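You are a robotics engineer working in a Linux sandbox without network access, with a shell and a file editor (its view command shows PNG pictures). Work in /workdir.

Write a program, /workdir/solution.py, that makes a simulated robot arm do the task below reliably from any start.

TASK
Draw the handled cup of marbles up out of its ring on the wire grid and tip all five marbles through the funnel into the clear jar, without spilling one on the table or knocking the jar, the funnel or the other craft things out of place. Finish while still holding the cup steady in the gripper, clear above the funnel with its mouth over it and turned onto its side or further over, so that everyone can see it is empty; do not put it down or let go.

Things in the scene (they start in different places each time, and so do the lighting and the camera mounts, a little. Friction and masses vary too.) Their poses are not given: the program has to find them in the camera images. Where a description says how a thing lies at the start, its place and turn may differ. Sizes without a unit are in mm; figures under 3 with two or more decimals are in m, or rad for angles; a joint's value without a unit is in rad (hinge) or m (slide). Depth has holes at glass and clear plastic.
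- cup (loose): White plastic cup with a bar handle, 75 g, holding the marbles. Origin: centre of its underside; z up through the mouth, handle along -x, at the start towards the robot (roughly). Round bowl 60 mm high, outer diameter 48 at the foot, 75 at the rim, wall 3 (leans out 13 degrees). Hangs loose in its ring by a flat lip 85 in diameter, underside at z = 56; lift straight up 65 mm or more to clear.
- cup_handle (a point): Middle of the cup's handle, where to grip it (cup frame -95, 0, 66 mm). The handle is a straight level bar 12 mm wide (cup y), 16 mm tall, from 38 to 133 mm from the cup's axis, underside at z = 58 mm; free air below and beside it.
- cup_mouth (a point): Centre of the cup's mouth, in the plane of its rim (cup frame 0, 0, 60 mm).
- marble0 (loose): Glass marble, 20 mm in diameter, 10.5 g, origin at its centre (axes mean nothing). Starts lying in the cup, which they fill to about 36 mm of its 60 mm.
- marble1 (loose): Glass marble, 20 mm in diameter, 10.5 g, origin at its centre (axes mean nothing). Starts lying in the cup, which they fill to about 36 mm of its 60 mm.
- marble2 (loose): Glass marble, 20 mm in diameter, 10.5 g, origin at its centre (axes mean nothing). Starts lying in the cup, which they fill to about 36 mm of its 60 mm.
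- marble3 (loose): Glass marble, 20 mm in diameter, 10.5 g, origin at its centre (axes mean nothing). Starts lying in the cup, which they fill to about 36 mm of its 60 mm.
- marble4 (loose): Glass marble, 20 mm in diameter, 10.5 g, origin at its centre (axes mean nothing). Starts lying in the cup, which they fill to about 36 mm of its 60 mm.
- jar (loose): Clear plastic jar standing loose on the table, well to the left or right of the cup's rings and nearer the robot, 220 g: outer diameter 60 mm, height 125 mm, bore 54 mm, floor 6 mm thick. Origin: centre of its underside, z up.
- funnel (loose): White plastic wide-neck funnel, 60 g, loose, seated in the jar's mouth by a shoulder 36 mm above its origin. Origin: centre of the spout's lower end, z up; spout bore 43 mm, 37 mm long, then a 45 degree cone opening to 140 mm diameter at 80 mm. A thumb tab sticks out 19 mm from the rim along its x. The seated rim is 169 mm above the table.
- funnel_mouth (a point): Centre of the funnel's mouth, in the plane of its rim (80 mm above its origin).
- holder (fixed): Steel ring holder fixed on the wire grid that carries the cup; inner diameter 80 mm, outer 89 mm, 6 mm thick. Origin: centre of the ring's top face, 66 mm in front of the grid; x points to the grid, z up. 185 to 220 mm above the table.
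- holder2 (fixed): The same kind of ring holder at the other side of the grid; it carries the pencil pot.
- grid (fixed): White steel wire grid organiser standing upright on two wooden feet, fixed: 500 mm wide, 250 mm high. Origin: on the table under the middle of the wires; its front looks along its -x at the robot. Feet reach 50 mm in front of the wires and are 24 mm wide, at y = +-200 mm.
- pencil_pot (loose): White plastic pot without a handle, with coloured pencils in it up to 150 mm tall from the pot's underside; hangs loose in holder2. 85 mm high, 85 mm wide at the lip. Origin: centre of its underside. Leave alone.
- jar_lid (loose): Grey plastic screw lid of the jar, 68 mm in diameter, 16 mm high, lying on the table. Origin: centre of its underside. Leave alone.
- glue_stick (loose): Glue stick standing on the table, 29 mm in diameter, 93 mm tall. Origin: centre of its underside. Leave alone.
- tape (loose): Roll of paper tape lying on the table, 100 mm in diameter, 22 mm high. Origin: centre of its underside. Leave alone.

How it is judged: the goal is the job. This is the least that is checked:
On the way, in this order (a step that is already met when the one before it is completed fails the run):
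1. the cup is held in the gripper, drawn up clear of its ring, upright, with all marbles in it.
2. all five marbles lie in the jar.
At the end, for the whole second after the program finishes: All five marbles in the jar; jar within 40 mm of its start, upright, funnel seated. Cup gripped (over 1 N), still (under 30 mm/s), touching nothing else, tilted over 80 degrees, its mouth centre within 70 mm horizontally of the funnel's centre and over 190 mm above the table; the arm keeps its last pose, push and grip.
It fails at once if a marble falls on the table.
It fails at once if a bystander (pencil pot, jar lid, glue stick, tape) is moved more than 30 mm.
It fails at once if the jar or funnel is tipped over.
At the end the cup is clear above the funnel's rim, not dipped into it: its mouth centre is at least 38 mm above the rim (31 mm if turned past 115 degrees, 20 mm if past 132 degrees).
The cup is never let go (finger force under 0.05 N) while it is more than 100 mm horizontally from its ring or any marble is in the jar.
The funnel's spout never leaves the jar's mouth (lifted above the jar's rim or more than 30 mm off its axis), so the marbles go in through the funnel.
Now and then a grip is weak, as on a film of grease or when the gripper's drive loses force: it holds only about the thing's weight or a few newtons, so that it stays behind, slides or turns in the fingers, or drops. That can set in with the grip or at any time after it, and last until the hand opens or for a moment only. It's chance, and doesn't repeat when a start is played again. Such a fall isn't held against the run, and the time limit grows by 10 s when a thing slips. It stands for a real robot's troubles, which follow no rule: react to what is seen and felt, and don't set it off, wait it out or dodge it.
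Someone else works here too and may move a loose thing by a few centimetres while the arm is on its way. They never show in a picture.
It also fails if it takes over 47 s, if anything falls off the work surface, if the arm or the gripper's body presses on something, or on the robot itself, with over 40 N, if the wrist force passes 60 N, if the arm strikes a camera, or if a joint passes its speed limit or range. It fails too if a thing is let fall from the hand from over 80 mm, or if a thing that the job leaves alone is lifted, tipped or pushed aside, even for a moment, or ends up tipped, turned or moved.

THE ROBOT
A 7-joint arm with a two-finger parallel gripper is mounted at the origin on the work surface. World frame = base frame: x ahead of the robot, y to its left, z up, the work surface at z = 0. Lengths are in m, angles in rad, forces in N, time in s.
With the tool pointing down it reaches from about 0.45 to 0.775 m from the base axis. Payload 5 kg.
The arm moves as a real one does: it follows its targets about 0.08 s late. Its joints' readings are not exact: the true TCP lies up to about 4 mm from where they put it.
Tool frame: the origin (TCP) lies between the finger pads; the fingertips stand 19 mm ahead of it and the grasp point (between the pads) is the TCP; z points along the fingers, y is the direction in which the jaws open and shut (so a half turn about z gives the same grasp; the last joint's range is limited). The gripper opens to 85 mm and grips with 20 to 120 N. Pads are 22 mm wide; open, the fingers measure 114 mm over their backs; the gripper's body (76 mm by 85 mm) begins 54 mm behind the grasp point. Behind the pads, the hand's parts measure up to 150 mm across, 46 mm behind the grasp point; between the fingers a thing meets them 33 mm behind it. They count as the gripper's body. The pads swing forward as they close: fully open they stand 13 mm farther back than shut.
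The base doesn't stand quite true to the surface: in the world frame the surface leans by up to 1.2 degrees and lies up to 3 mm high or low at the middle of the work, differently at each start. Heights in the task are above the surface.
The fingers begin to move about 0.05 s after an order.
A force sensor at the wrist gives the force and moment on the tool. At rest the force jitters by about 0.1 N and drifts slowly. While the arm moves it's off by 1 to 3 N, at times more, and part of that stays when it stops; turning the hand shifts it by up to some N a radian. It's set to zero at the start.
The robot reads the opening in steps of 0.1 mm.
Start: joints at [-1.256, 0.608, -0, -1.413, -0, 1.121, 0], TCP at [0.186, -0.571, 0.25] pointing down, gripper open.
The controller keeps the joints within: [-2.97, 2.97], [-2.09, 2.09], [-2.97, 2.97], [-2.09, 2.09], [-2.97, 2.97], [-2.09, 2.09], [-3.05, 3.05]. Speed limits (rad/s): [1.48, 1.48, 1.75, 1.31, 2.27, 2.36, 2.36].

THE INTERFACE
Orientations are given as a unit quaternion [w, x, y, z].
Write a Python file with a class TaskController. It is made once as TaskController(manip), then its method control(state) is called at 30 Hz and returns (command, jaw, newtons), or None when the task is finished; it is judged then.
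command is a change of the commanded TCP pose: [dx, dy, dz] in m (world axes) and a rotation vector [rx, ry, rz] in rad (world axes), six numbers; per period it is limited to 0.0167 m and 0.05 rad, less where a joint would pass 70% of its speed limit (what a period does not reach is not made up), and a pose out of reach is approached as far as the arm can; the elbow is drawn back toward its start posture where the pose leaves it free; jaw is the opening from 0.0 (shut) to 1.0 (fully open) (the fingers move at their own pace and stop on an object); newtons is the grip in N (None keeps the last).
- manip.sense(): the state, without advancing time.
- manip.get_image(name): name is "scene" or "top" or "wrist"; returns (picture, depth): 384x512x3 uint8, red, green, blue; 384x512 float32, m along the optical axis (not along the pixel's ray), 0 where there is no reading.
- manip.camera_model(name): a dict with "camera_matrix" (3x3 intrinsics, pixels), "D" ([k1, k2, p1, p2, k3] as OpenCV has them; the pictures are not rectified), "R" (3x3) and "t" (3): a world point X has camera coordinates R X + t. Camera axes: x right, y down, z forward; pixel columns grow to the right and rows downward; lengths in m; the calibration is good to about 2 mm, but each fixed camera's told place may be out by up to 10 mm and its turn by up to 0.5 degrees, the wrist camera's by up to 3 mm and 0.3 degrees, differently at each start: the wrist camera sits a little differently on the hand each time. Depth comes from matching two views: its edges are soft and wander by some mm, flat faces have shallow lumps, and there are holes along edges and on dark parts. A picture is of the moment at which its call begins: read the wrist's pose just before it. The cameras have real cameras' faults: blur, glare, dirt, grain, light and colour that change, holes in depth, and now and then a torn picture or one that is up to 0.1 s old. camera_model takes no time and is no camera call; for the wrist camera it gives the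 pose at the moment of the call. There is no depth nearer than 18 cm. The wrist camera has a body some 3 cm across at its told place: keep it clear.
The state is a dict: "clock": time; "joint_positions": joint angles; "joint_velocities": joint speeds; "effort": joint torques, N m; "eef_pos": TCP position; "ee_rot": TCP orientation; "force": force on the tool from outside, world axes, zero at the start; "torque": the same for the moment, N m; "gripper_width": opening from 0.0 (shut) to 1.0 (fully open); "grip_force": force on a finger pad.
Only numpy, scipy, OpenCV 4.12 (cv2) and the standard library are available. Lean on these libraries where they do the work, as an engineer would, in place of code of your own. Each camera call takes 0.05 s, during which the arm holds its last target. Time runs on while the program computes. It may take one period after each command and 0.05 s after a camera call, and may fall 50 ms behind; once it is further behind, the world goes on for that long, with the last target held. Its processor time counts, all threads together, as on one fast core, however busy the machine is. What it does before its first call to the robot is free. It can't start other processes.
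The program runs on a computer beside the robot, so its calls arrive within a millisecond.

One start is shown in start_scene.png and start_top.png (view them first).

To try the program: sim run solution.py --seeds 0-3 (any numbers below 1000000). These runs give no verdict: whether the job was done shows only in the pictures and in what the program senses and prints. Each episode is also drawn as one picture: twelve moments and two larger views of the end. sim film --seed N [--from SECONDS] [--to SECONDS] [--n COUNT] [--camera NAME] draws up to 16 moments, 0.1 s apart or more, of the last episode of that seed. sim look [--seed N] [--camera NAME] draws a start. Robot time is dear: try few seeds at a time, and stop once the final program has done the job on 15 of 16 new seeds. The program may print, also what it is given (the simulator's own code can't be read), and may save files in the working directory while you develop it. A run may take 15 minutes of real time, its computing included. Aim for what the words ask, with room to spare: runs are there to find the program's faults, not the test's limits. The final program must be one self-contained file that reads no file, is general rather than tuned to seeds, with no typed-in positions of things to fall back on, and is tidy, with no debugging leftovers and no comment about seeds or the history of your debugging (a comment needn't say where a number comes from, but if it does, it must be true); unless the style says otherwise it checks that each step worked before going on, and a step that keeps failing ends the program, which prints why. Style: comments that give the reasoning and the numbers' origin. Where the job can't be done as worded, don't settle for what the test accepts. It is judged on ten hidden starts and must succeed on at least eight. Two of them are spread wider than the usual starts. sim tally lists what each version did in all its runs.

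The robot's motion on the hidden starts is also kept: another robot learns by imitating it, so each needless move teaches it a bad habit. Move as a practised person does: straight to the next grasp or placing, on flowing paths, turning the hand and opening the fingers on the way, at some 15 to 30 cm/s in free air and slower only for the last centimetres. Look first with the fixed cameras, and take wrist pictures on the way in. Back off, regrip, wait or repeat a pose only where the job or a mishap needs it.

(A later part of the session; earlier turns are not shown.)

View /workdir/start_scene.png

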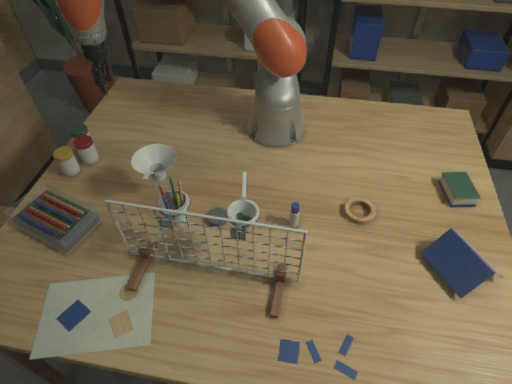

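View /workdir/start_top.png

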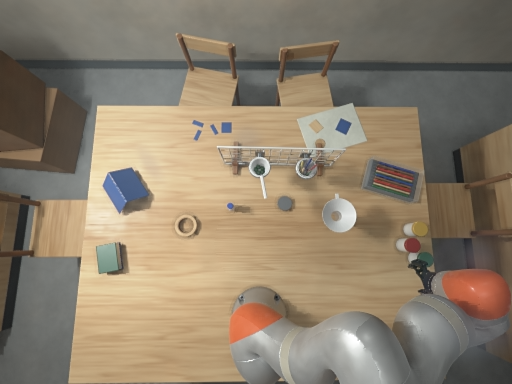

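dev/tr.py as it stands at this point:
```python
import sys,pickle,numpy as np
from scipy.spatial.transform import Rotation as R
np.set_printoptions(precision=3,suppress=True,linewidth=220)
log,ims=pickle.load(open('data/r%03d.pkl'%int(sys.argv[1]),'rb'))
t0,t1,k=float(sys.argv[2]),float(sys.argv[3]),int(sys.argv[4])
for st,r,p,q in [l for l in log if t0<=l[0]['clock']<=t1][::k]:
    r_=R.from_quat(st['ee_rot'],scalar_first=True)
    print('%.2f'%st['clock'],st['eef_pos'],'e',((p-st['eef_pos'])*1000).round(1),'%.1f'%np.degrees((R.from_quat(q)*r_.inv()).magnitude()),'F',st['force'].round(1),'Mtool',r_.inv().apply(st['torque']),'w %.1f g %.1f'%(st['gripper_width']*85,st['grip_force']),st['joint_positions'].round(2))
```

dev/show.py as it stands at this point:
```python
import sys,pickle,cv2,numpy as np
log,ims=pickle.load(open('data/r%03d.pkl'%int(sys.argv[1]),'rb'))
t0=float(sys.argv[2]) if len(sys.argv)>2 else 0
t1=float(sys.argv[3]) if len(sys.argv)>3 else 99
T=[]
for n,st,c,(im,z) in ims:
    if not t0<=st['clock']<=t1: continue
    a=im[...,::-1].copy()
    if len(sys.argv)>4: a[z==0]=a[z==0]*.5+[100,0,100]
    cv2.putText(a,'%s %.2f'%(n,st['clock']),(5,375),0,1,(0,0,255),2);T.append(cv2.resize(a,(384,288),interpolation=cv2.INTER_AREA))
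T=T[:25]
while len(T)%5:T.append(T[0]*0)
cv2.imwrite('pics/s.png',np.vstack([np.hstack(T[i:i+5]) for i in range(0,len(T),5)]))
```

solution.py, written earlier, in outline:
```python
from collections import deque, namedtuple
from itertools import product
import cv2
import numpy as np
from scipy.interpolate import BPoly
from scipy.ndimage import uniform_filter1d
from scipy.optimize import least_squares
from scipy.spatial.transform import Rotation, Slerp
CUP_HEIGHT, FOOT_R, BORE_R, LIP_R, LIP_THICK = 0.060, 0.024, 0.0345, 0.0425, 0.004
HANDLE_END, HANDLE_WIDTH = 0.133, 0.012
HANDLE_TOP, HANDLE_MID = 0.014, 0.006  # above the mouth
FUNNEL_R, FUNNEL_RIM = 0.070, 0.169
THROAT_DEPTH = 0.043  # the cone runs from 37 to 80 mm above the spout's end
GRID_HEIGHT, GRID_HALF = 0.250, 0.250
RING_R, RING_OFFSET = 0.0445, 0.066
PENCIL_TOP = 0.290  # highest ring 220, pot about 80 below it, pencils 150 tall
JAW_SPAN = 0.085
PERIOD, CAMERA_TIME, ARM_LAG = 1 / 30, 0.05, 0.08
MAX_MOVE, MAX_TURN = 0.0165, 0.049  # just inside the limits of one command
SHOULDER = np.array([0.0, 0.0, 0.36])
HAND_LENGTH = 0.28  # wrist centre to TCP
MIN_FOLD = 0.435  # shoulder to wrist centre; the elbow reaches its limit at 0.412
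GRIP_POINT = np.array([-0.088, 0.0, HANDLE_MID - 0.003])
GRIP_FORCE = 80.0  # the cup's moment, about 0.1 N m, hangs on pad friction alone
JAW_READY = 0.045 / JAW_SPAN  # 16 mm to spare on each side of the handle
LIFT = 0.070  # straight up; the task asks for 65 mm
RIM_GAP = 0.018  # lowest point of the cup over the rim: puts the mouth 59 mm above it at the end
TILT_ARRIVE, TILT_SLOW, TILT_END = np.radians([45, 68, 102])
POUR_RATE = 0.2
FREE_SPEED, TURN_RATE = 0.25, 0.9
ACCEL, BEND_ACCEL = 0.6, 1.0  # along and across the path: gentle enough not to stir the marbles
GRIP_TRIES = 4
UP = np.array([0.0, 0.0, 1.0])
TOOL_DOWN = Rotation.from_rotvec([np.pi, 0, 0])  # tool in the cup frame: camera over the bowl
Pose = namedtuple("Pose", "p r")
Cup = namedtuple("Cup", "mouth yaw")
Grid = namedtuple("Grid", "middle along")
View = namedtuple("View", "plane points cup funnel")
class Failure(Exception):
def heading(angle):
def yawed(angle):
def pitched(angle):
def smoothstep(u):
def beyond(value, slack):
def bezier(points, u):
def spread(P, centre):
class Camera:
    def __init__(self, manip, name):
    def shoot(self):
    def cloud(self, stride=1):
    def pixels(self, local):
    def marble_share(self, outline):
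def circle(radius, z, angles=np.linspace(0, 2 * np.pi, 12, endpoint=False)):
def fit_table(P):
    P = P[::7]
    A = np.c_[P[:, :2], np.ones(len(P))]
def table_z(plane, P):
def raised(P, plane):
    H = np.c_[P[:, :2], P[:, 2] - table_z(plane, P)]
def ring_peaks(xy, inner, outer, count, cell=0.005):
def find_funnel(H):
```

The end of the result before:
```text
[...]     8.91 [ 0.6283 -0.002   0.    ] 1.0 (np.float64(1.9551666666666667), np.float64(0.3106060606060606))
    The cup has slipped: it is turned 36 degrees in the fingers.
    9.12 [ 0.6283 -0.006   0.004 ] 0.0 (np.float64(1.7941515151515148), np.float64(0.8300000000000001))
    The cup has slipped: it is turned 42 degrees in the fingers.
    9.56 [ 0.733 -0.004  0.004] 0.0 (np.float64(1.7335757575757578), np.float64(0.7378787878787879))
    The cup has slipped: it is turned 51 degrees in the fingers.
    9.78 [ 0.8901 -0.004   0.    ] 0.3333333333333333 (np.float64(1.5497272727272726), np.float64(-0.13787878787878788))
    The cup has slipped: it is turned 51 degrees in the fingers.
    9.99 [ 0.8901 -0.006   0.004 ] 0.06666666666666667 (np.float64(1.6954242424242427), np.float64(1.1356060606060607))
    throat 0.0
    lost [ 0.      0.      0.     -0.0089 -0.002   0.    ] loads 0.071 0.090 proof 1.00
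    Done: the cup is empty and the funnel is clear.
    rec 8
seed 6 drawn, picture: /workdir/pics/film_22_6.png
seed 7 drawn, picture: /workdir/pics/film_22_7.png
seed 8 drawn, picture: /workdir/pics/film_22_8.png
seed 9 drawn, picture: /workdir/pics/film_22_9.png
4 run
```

```bash
cd /workdir; python dev/tr.py 9 5.0 7.6 2 | cut -c1-125; sim film --seed 9 --from 8.4 --to 11.4 --n 16 --camera scene;  sim film --seed 7 --from 5.3 --to 8.3 --n 16 --camera wrist
```

View /workdir/pics/film_22_9.png

```text
5.00 [ 0.511 -0.125  0.19 ] e [ 0.  -0.  -0.1] 0.0 F [-0.5  0.   0.2] Mtool [-0.002 -0.014 -0.008] w 26.2 g 0.0 [-0.36  0.54 
5.07 [ 0.511 -0.125  0.19 ] e [ 0. -0. -0.] 0.0 F [-0.5 -0.2 -0. ] Mtool [ 0.007 -0.01  -0.015] w 36.1 g 0.0 [-0.36  0.54  0.
5.13 [ 0.511 -0.126  0.19 ] e [ 0. -0. -0.] 0.0 F [-0.4 -0.1  0.2] Mtool [ 0.014 -0.02   0.004] w 44.5 g 0.0 [-0.36  0.54  0.
5.20 [ 0.511 -0.126  0.19 ] e [-0. -0.  1.] 0.0 F [-0.5  0.   0.3] Mtool [-0.013 -0.009  0.002] w 44.9 g 0.0 [-0.35  0.54  0.
5.27 [ 0.511 -0.125  0.19 ] e [ 0.1 -0.   2.7] 0.0 F [-0.2  0.  -0.3] Mtool [ 0.008 -0.013 -0.017] w 45.1 g 0.0 [-0.35  0.54 
5.33 [ 0.511 -0.125  0.192] e [ 0.1 -0.   6.6] 0.0 F [-0.7 -0.1 -0.9] Mtool [ 0.011 -0.016 -0.014] w 45.1 g 0.0 [-0.35  0.54 
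5.40 [ 0.51  -0.125  0.195] e [ 0.1 -0.  11.2] 0.0 F [-0.2  0.  -1.6] Mtool [-0.003 -0.011 -0.008] w 45.1 g 0.0 [-0.35  0.53 
5.47 [ 0.51  -0.125  0.201] e [ 0.1 -0.  15.7] 0.0 F [-0.1  0.4 -1.4] Mtool [-0.01  -0.017  0.009] w 45.1 g 0.0 [-0.34  0.52 
5.53 [ 0.51  -0.125  0.21 ] e [ 0.1 -0.  19.8] 0.0 F [-0.7  0.3 -0.6] Mtool [ 0.006 -0.022 -0.012] w 45.1 g 0.0 [-0.34  0.51 
5.60 [ 0.51  -0.126  0.222] e [ 0.1 -0.  21.7] 0.0 F [-0.2  0.2 -1.5] Mtool [-0.019  0.004 -0.005] w 45.1 g 0.0 [-0.34  0.49 
5.67 [ 0.511 -0.126  0.235] e [-0.   0.  22.1] 0.0 F [-0.  -0.3 -0.7] Mtool [-0.008 -0.018  0.003] w 45.1 g 0.0 [-0.34  0.48 
5.73 [ 0.511 -0.126  0.248] e [-0.1  0.  22. ] 0.0 F [-0.5  0.2  0.3] Mtool [-0.005 -0.017 -0.024] w 45.1 g 0.0 [-0.34  0.46 
5.80 [ 0.511 -0.126  0.261] e [-0.1  0.  20. ] 0.0 F [-1.  -0.   0.3] Mtool [ 0.007 -0.016 -0.013] w 45.1 g 0.0 [-0.34  0.44 
5.87 [ 0.511 -0.126  0.274] e [-0.1  0.1 16.1] 0.0 F [-0.5  0.1  1.4] Mtool [ 0.001 -0.017 -0.01 ] w 45.1 g 0.0 [-0.34  0.43 
5.93 [ 0.511 -0.126  0.284] e [-0.2  0.1 11.7] 0.0 F [-1.  -0.5  0.5] Mtool [ 0.006 -0.018 -0.   ] w 45.1 g 0.0 [-0.34  0.42 
6.00 [ 0.511 -0.126  0.292] e [-0.2  0.   6.8] 0.0 F [-0.3 -0.   1.2] Mtool [ 0.006 -0.021  0.011] w 45.1 g 0.0 [-0.33  0.41 
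6.07 [ 0.511 -0.126  0.296] e [-0.1  0.   2. ] 0.0 F [-0.5  0.2  0.9] Mtool [-0.002  0.002 -0.014] w 45.1 g 0.0 [-0.33  0.4  
6.18 [ 0.511 -0.126  0.298] e [ 0.1  0.  -5.7] 0.0 F [-0.5  0.3  1.4] Mtool [-0.004 -0.011 -0.009] w 45.1 g 0.0 [-0.33  0.4  
6.25 [ 0.511 -0.126  0.296] e [  0.2   0.1 -10.3] 0.0 F [-0.7  0.5  1.6] Mtool [-0.011 -0.008 -0.007] w 45.1 g 0.0 [-0.33  0.
6.32 [ 0.511 -0.126  0.29 ] e [  0.2   0.1 -17.1] 0.0 F [-0.4 -0.   1.6] Mtool [-0.014 -0.02   0.002] w 45.1 g 0.0 [-0.33  0.
6.43 [ 0.511 -0.125  0.275] e [  0.3  -0.  -11.3] 0.0 F [-0.5  0.3  0.1] Mtool [ 0.015 -0.037  0.   ] w 45.1 g 0.0 [-0.32  0.
6.50 [ 0.511 -0.125  0.268] e [ 0.2  0.  -7.8] 0.0 F [-0.4  0.1 -0.7] Mtool [-0.001 -0.016 -0.008] w 45.1 g 0.0 [-0.32  0.43 
6.57 [ 0.511 -0.125  0.263] e [ 0.2 -0.  -3.3] 0.0 F [-0.5  0.2 -1.3] Mtool [-0.002  0.005 -0.007] w 45.1 g 0.0 [-0.32  0.44 
6.63 [ 0.511 -0.125  0.261] e [ 0.2 -0.  -0.8] 0.0 F [-0.1  0.1 -0.3] Mtool [-0.008 -0.009 -0.012] w 45.1 g 0.0 [-0.32  0.44 
6.70 [ 0.511 -0.125  0.26 ] e [ 0.1 -0.  -0.2] 0.0 F [-0.3  0.   0.1] Mtool [ 0.018  0.009 -0.004] w 45.1 g 0.0 [-0.31  0.44 
6.77 [ 0.512 -0.125  0.26 ] e [ 0.  -0.  -0.1] 0.0 F [-0.3  0.2  0.2] Mtool [ 0.008  0.014 -0.012] w 45.1 g 0.0 [-0.31  0.44 
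6.83 [ 0.512 -0.125  0.26 ] e [ 0.  -0.  -0.1] 0.0 F [-0.2  0.3 -0.1] Mtool [-0.001 -0.005  0.   ] w 45.1 g 0.0 [-0.31  0.44 
6.90 [ 0.512 -0.125  0.26 ] e [ 0.   0.  -0.1] 0.0 F [-0.4  0.1  0.1] Mtool [-0.001 -0.004 -0.005] w 45.1 g 0.0 [-0.31  0.44 
6.97 [ 0.512 -0.125  0.26 ] e [ 0.  -0.  -0.1] 0.0 F [-0.2  0.2  0.2] Mtool [-0.016 -0.004  0.004] w 45.1 g 0.0 [-0.31  0.44 
7.03 [ 0.512 -0.125  0.26 ] e [ 0.   0.  -0.1] 0.0 F [-0.6  0.2  0.3] Mtool [-0.002 -0.005  0.001] w 45.1 g 0.0 [-0.31  0.44 
7.10 [ 0.512 -0.125  0.26 ] e [ 0.   0.  -0.1] 0.0 F [-0.2  0.3  0.1] Mtool [-0.011  0.002  0.001] w 45.1 g 0.0 [-0.3   0.44 
7.17 [ 0.512 -0.125  0.26 ] e [-0.   0.  -0.1] 0.0 F [-0.3  0.2  0.1] Mtool [-0.008  0.007 -0.003] w 45.1 g 0.0 [-0.3   0.44 
7.23 [ 0.512 -0.125  0.259] e [-0.  -0.  -0.1] 0.0 F [-0.5  0.2  0.2] Mtool [-0.002 -0.011 -0.01 ] w 45.1 g 0.0 [-0.3   0.44 
7.30 [ 0.512 -0.125  0.259] e [-0.  -0.  -0.1] 0.0 F [-0.2  0.2  0.2] Mtool [-0.02   0.003 -0.008] w 45.1 g 0.0 [-0.3   0.44 
7.37 [ 0.512 -0.125  0.259] e [-0.   0.  -0.1] 0.0 F [-0.3  0.3  0.2] Mtool [ 0.008 -0.016  0.01 ] w 45.1 g 0.0 [-0.3   0.44 
7.43 [ 0.512 -0.125  0.259] e [ 0.   0.  -0.1] 0.0 F [-0.2  0.2  0.5] Mtool [-0.01  -0.014 -0.004] w 45.1 g 0.0 [-0.3   0.44 
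7.50 [ 0.512 -0.125  0.259] e [-0.   0.  -0.1] 0.0 F [-0.3  0.1  0.2] Mtool [-0.009 -0.004 -0.001] w 45.1 g 0.0 [-0.3   0.44 
7.57 [ 0.512 -0.125  0.259] e [ 0.  -0.  -0.1] 0.0 F [-0.3  0.   0.3] Mtool [ 0.003 -0.021 -0.002] w 45.1 g 0.0 [-0.29  0.44 
picture: /workdir/pics/part_1_9.png
picture: /workdir/pics/part_2_7.png
```

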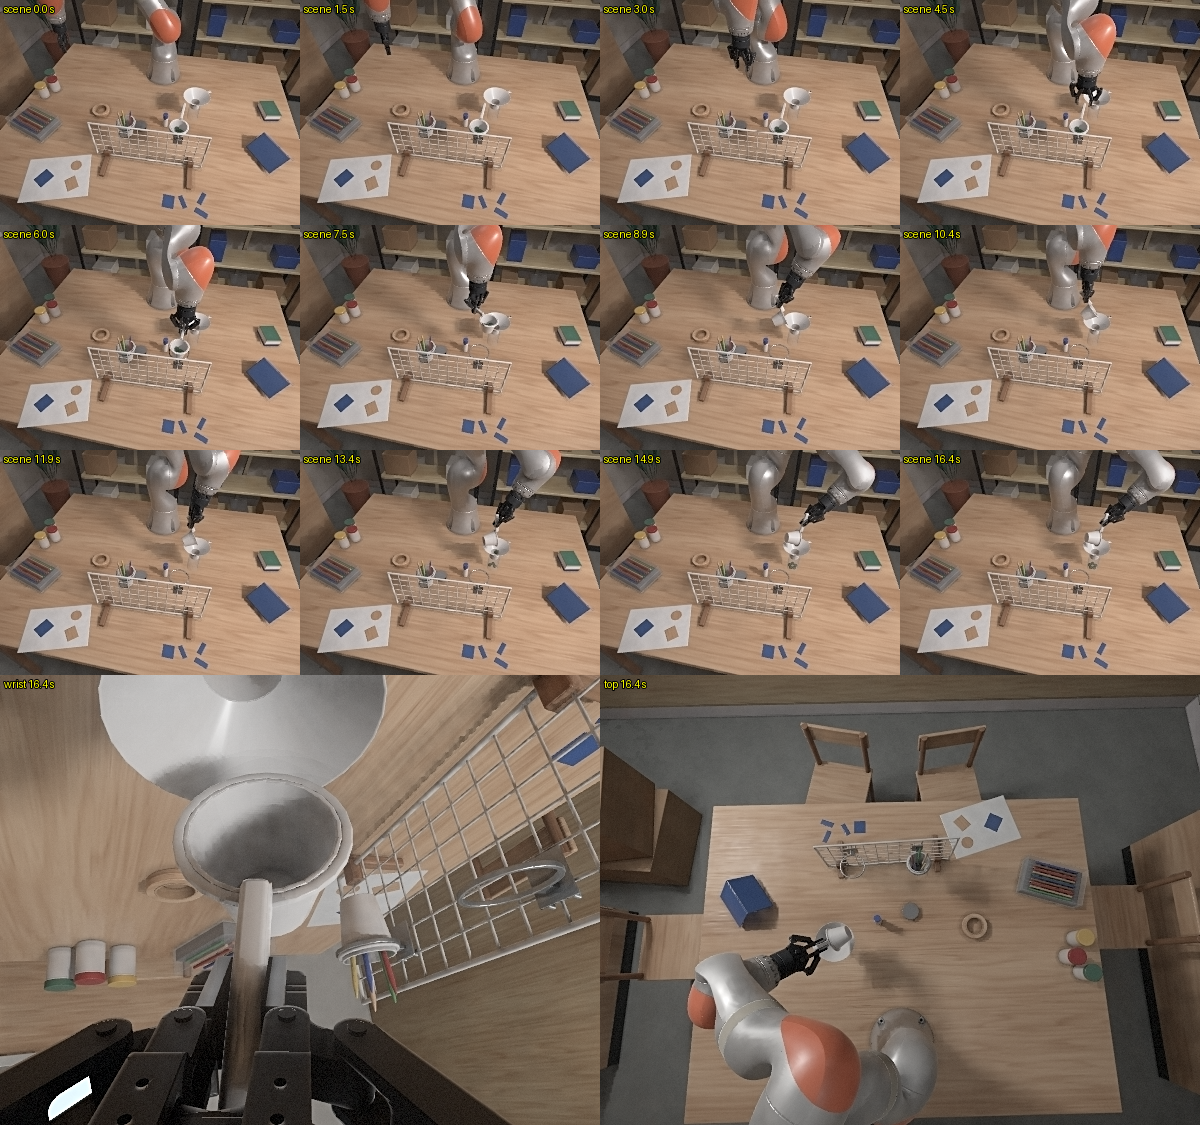

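```bash
cd /workdir; python dev/tr.py 9 3.9 5.0 1 | cut -c1-125; python dev/tr.py 9 7.6 11 3 | cut -c1-125; python dev/show.py 9 2.5 10.5; cat > dev/wf.py <<'E'
import sys,pickle;sys.path.insert(0,'.')
from solution import *
np.set_printoptions(precision=4,suppress=True,linewidth=200)
log,ims=pickle.load(open('data/r%03d.pkl'%int(sys.argv[1]),'rb'))
W=[i for i in ims if i[0]=='wrist' and i[1]['gripper_width']>.4]
class M:
    def camera_model(s,n):return cur[2]
    def get_image(s,n):return cur[3]
cur=W[0];cam=Camera(M(),'wrist');g=np.array(eval(sys.argv[2]))
for cur in W:
    cam.shoot();s=find_cup_near(cam.cloud(2),g);print('%.2f'%cur[1]['clock'],cur[1]['eef_pos'],s and np.r_[s.mouth,s.yaw])
E
python dev/wf.py 9 "[.595,-.095,.19]"
```

View /workdir/pics/s.png

```text
3.90 [ 0.511 -0.126  0.2  ] e [-0.   0.  -7.7] 0.0 F [-0.8 -0.1  0.4] Mtool [-0.015 -0.007 -0.008] w 45.1 g 0.0 [-0.41  0.53 
3.93 [ 0.511 -0.126  0.197] e [-0. -0. -6.] 0.0 F [-0.5 -0.5 -0.1] Mtool [-0.015 -0.01  -0.008] w 45.1 g 0.0 [-0.41  0.53  0.
3.97 [ 0.511 -0.126  0.195] e [ 0.  -0.  -4.6] 0.0 F [-0.3  0.  -1.1] Mtool [ 0.001 -0.012 -0.018] w 43.6 g 0.0 [-0.41  0.54 
4.00 [ 0.51  -0.125  0.193] e [ 0.1 -0.  -3.2] 0.0 F [-0.1  0.  -1. ] Mtool [0.011 0.001 0.001] w 39.1 g 0.0 [-0.41  0.54  0.
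4.03 [ 0.51  -0.125  0.192] e [ 0.1 -0.  -1.8] 0.0 F [ 0.1  0.2 -0.9] Mtool [-0.003 -0.016  0.004] w 34.3 g 0.0 [-0.4   0.54 
4.12 [ 0.51  -0.125  0.19 ] e [ 0.1 -0.  -0.2] 0.0 F [-0.5 -0.1 -0.5] Mtool [-0.002 -0.003 -0.002] w 21.8 g 0.0 [-0.4   0.54 
4.15 [ 0.511 -0.125  0.19 ] e [ 0.1 -0.  -0.1] 0.0 F [-0.6  0.2 -0.2] Mtool [-0.008 -0.016 -0.003] w 16.9 g 0.0 [-0.4   0.54 
4.18 [ 0.511 -0.125  0.19 ] e [ 0. -0. -0.] 0.0 F [-0.6 -0.1  0.5] Mtool [ 0.002 -0.048 -0.001] w 11.9 g 2.7 [-0.4   0.54  0.
4.22 [ 0.511 -0.126  0.19 ] e [ 0. -0. -0.] 0.0 F [-1.4 -0.   2.7] Mtool [ 0.148 -0.039 -0.032] w 10.8 g 78.8 [-0.4   0.54  0
4.25 [ 0.511 -0.126  0.19 ] e [-0.  0. -0.] 0.0 F [-1.4 -0.   2.6] Mtool [ 0.15  -0.056 -0.066] w 10.8 g 78.8 [-0.39  0.54  0
4.28 [ 0.511 -0.126  0.19 ] e [-0.   0.   0.8] 0.0 F [-1.2 -0.   2.4] Mtool [ 0.169 -0.051 -0.034] w 10.8 g 78.8 [-0.39  0.54
4.37 [ 0.511 -0.126  0.19 ] e [0.  0.  1.7] 0.0 F [-0.7 -0.1  1.8] Mtool [ 0.093 -0.001 -0.028] w 10.8 g 78.8 [-0.39  0.54  0
4.40 [ 0.511 -0.126  0.19 ] e [ 0.  -0.   2.8] 0.0 F [-0.   0.  -1.3] Mtool [ 0.055 -0.011 -0.014] w 10.8 g 78.3 [-0.39  0.54
4.43 [ 0.511 -0.125  0.191] e [ 0.1 -0.   4.5] 0.0 F [-0.1  0.3 -1.3] Mtool [ 0.003 -0.031 -0.004] w 10.8 g 78.1 [-0.39  0.54
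4.47 [ 0.51  -0.125  0.191] e [ 0.1 -0.   6.2] 0.0 F [ 0.2  0.2 -1.9] Mtool [ 0.001  0.012 -0.013] w 11.4 g 33.1 [-0.39  0.54
4.50 [ 0.51  -0.125  0.193] e [ 0.1 -0.   4.9] 0.0 F [-0.4  0.3 -2. ] Mtool [ 0.025  0.027 -0.008] w 11.8 g 10.0 [-0.38  0.54
4.53 [ 0.51  -0.125  0.195] e [ 0.1 -0.   3. ] 0.0 F [-0.8  0.2  0.2] Mtool [ 0.02  -0.006 -0.021] w 11.8 g 5.7 [-0.38  0.54 
4.57 [ 0.511 -0.126  0.196] e [-0.   0.   1.5] 0.0 F [-0.4  0.2  1.4] Mtool [ 0.018 -0.015 -0.016] w 11.8 g 4.7 [-0.38  0.53 
4.60 [ 0.511 -0.126  0.197] e [-0.1  0.   0.6] 0.0 F [-0.4  0.3  0.4] Mtool [ 0.038  0.    -0.03 ] w 10.7 g 61.0 [-0.38  0.53
4.63 [ 0.511 -0.126  0.197] e [-0.1  0.  -0.1] 0.0 F [-0.5  0.3 -0.7] Mtool [-0.014 -0.073 -0.014] w 10.4 g 80.7 [-0.38  0.53
4.67 [ 0.511 -0.126  0.198] e [-0.   0.  -1.2] 0.0 F [-0.5  0.1 -0.9] Mtool [ 0.007 -0.095 -0.01 ] w 10.4 g 80.7 [-0.38  0.53
4.70 [ 0.511 -0.126  0.198] e [-0.   0.  -2.8] 0.0 F [-0.4  0.1 -0.4] Mtool [-0.008 -0.079  0.009] w 10.4 g 80.7 [-0.38  0.53
4.73 [ 0.511 -0.126  0.197] e [-0.   0.  -4.4] 0.0 F [-0.7  0.4  0.9] Mtool [ 0.02  -0.041 -0.005] w 10.4 g 80.8 [-0.37  0.53
4.77 [ 0.511 -0.126  0.196] e [-0.1  0.  -5.2] 0.0 F [-1.3  0.3  2.5] Mtool [ 0.065  0.087 -0.008] w 10.4 g 81.3 [-0.37  0.53
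4.80 [ 0.511 -0.126  0.195] e [-0.1  0.  -4.9] 0.0 F [-2.1 -0.5  5.7] Mtool [ 0.124  0.274 -0.029] w 10.4 g 81.8 [-0.37  0.53
4.83 [ 0.511 -0.126  0.193] e [-0.2  0.1 -3.4] 0.0 F [-6.7 -1.  25.1] Mtool [ 0.382 -0.08  -0.052] w 10.4 g 84.7 [-0.37  0.54
4.87 [ 0.511 -0.126  0.192] e [-0.4  0.1 -2.3] 0.1 F [-5.8  0.7 25.7] Mtool [ 0.415  0.298 -0.059] w 10.4 g 85.2 [-0.37  0.54
4.90 [ 0.511 -0.126  0.192] e [-0.5  0.1 -1.4] 0.1 F [1.1 0.2 5.5] Mtool [ 0.029  0.37  -0.033] w 11.9 g 11.1 [-0.37  0.54  0
4.93 [ 0.511 -0.126  0.191] e [-0.2  0.  -0.7] 0.0 F [-0.8 -0.3 -0.5] Mtool [ 0.011 -0.024 -0.011] w 16.4 g 0.0 [-0.36  0.54 
4.97 [ 0.511 -0.126  0.19 ] e [-0.   0.  -0.2] 0.0 F [-0.5 -0.1 -0.3] Mtool [ 0.002 -0.028 -0.004] w 21.2 g 0.0 [-0.36  0.54 
5.00 [ 0.511 -0.125  0.19 ] e [ 0.  -0.  -0.1] 0.0 F [-0.5  0.   0.2] Mtool [-0.002 -0.014 -0.008] w 26.2 g 0.0 [-0.36  0.54 
7.60 [ 0.512 -0.125  0.259] e [-0.  -0.  -0.1] 0.0 F [-0.3  0.3  0.2] Mtool [ 0.011  0.012 -0.002] w 45.1 g 0.0 [-0.29  0.44 
7.70 [ 0.512 -0.125  0.259] e [-0.   0.  -0.1] 0.0 F [-0.3  0.3  0.3] Mtool [0.001 0.006 0.003] w 45.1 g 0.0 [-0.29  0.44  0.
7.80 [ 0.512 -0.125  0.259] e [-0.   0.  -0.1] 0.0 F [-0.1  0.1  0.5] Mtool [-0.    -0.001  0.003] w 45.1 g 0.0 [-0.29  0.44 
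7.90 [ 0.512 -0.125  0.259] e [ 0.  -0.  -0.1] 0.0 F [-0.4  0.3  0. ] Mtool [ 0.009 -0.004 -0.001] w 45.1 g 0.0 [-0.29  0.44 
8.00 [ 0.512 -0.125  0.259] e [-0.   0.  -0.1] 0.0 F [-0.4  0.   0.2] Mtool [ 0.    -0.01  -0.011] w 45.1 g 0.0 [-0.29  0.44 
8.10 [ 0.512 -0.125  0.259] e [-0.  -0.  -0.1] 0.0 F [-0.1  0.2  0.1] Mtool [-0.012  0.    -0.008] w 45.1 g 0.0 [-0.29  0.44 
8.20 [ 0.512 -0.125  0.259] e [-0.   0.  -0.1] 0.0 F [-0.3  0.2  0.1] Mtool [ 0.001  0.    -0.006] w 45.1 g 0.0 [-0.28  0.44 
8.30 [ 0.512 -0.125  0.259] e [-0.   0.  -0.1] 0.0 F [-0.4  0.1  0. ] Mtool [ 0.022 -0.002 -0.007] w 45.1 g 0.0 [-0.28  0.44 
8.40 [ 0.512 -0.125  0.259] e [-0.   0.  -0.1] 0.0 F [-0.2  0.   0.1] Mtool [ 0.004  0.004 -0.001] w 45.1 g 0.0 [-0.28  0.44 
8.50 [ 0.512 -0.125  0.258] e [-0.   0.  -0.1] 0.0 F [-0.2  0.   0. ] Mtool [-0.004 -0.    -0.001] w 45.1 g 0.0 [-0.28  0.44 
8.60 [ 0.512 -0.125  0.258] e [-0.   0.  -0.1] 0.0 F [-0.3 -0.1  0.2] Mtool [-0.001 -0.01   0.011] w 45.1 g 0.0 [-0.28  0.44 
8.70 [ 0.512 -0.125  0.258] e [-0.   0.  -0.1] 0.0 F [-0.3  0.1  0.1] Mtool [ 0.002 -0.016 -0.009] w 45.1 g 0.0 [-0.28  0.45 
8.80 [ 0.512 -0.125  0.258] e [-0.   0.  -0.1] 0.0 F [-0.3  0.1 -0.1] Mtool [-0.014 -0.021 -0.007] w 45.1 g 0.0 [-0.28  0.45 
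8.90 [ 0.512 -0.125  0.258] e [-0.   0.  -0.1] 0.0 F [-0.4  0.   0.1] Mtool [-0.011 -0.015 -0.004] w 45.1 g 0.0 [-0.27  0.45 
9.00 [ 0.512 -0.125  0.258] e [-0.   0.  -0.1] 0.0 F [-0.3  0.1  0.1] Mtool [ 0.001 -0.007  0.006] w 45.1 g 0.0 [-0.27  0.45 
9.10 [ 0.512 -0.125  0.258] e [-0.  -0.  -0.1] 0.0 F [-0.2 -0.  -0.2] Mtool [ 0.014 -0.03  -0.009] w 45.1 g 0.0 [-0.27  0.45 
9.20 [ 0.512 -0.125  0.258] e [-0.   0.  -0.1] 0.0 F [-0.3  0.2  0.1] Mtool [-0.009 -0.001 -0.004] w 45.1 g 0.0 [-0.27  0.45 
9.30 [ 0.512 -0.125  0.258] e [-0.   0.  -0.1] 0.0 F [-0.4  0.1  0.2] Mtool [ 0.009  0.    -0.001] w 45.1 g 0.0 [-0.27  0.45 
9.40 [ 0.512 -0.125  0.258] e [-0.   0.  -0.1] 0.0 F [-0.4  0.   0. ] Mtool [-0.007 -0.014 -0.009] w 45.1 g 0.0 [-0.27  0.45 
9.50 [ 0.512 -0.125  0.258] e [-0.  -0.  -0.1] 0.0 F [-0.5 -0.1 -0. ] Mtool [-0.013 -0.007 -0.006] w 45.1 g 0.0 [-0.27  0.45 
9.60 [ 0.512 -0.125  0.258] e [-0.   0.  -1.8] 0.0 F [-0.4  0.2  0.6] Mtool [ 0.002 -0.004  0.007] w 45.1 g 0.0 [-0.27  0.45 
9.70 [ 0.512 -0.125  0.256] e [ -0.1   0.  -11.9] 0.0 F [-0.4  0.1  2.4] Mtool [ 0.002 -0.023  0.008] w 45.1 g 0.0 [-0.27  0.
9.85 [ 0.512 -0.125  0.245] e [ -0.1   0.1 -11.8] 0.0 F [0.1 0.3 0.3] Mtool [-0.004  0.001 -0.018] w 45.1 g 0.0 [-0.26  0.46 
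9.95 [ 0.512 -0.125  0.234] e [ -0.    0.  -10.7] 0.0 F [-0.2 -0.2  0.2] Mtool [ 0.001 -0.004 -0.002] w 45.1 g 0.0 [-0.26  0.
10.05 [ 0.512 -0.125  0.225] e [-0.   0.  -9.7] 0.0 F [-0.2  0.2 -0.4] Mtool [ 0.001 -0.017  0.008] w 45.1 g 0.0 [-0.26  0.49
10.15 [ 0.512 -0.125  0.216] e [ 0.  0. -9.] 0.0 F [-0.6 -0.2 -0.5] Mtool [-0.002 -0.013 -0.011] w 45.1 g 0.0 [-0.26  0.5   0
10.25 [ 0.512 -0.125  0.208] e [-0.   0.  -8.8] 0.0 F [-0.4  0.4 -0.2] Mtool [-0.009 -0.002 -0.003] w 45.1 g 0.0 [-0.26  0.51
10.35 [ 0.512 -0.125  0.2  ] e [-0.   0.  -7.5] 0.0 F [-0.7  0.3 -0.7] Mtool [-0.    -0.013 -0.011] w 45.1 g 0.0 [-0.26  0.52
10.45 [ 0.512 -0.125  0.193] e [ 0.1 -0.  -2.9] 0.0 F [-0.2  0.1 -0.8] Mtool [-0.003 -0.016 -0.02 ] w 39.1 g 0.0 [-0.26  0.53
10.60 [ 0.512 -0.125  0.19 ] e [ 0.1 -0.   0. ] 0.0 F [-0.3  0.1 -0.3] Mtool [-0.001 -0.011 -0.01 ] w 16.9 g 0.0 [-0.26  0.54
10.70 [ 0.512 -0.125  0.19 ] e [-0.   0.   0.1] 0.0 F [-1.2  0.1  2.2] Mtool [ 0.127 -0.061 -0.048] w 10.8 g 78.8 [-0.26  0.5
10.85 [ 0.512 -0.125  0.19 ] e [ 0.  -0.   2.9] 0.0 F [-0.1  0.6 -0.6] Mtool [ 0.065  0.047 -0.028] w 10.8 g 78.4 [-0.26  0.5
10.95 [ 0.512 -0.125  0.193] e [ 0.1 -0.   7.7] 0.0 F [-0.2  0.1 -2.7] Mtool [ 0.01  -0.103 -0.007] w 10.8 g 78.2 [-0.26  0.5
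2.82 [ 0.4897 -0.1516  0.3175] [ 0.5944 -0.1002  0.1866  0.2992]
3.07 [ 0.5062 -0.1301  0.2888] [ 0.5947 -0.0998  0.1867  0.297 ]
3.28 [ 0.5104 -0.1255  0.2594] [ 0.5951 -0.0995  0.1868  0.295 ]
6.10 [ 0.5107 -0.1255  0.2977] [ 0.5957 -0.0996  0.187   0.298 ]
6.35 [ 0.5112 -0.1255  0.2861] [ 0.5958 -0.0997  0.1869  0.2969]
9.70 [ 0.5117 -0.1254  0.2557] [ 0.5964 -0.0996  0.187   0.2935]
```

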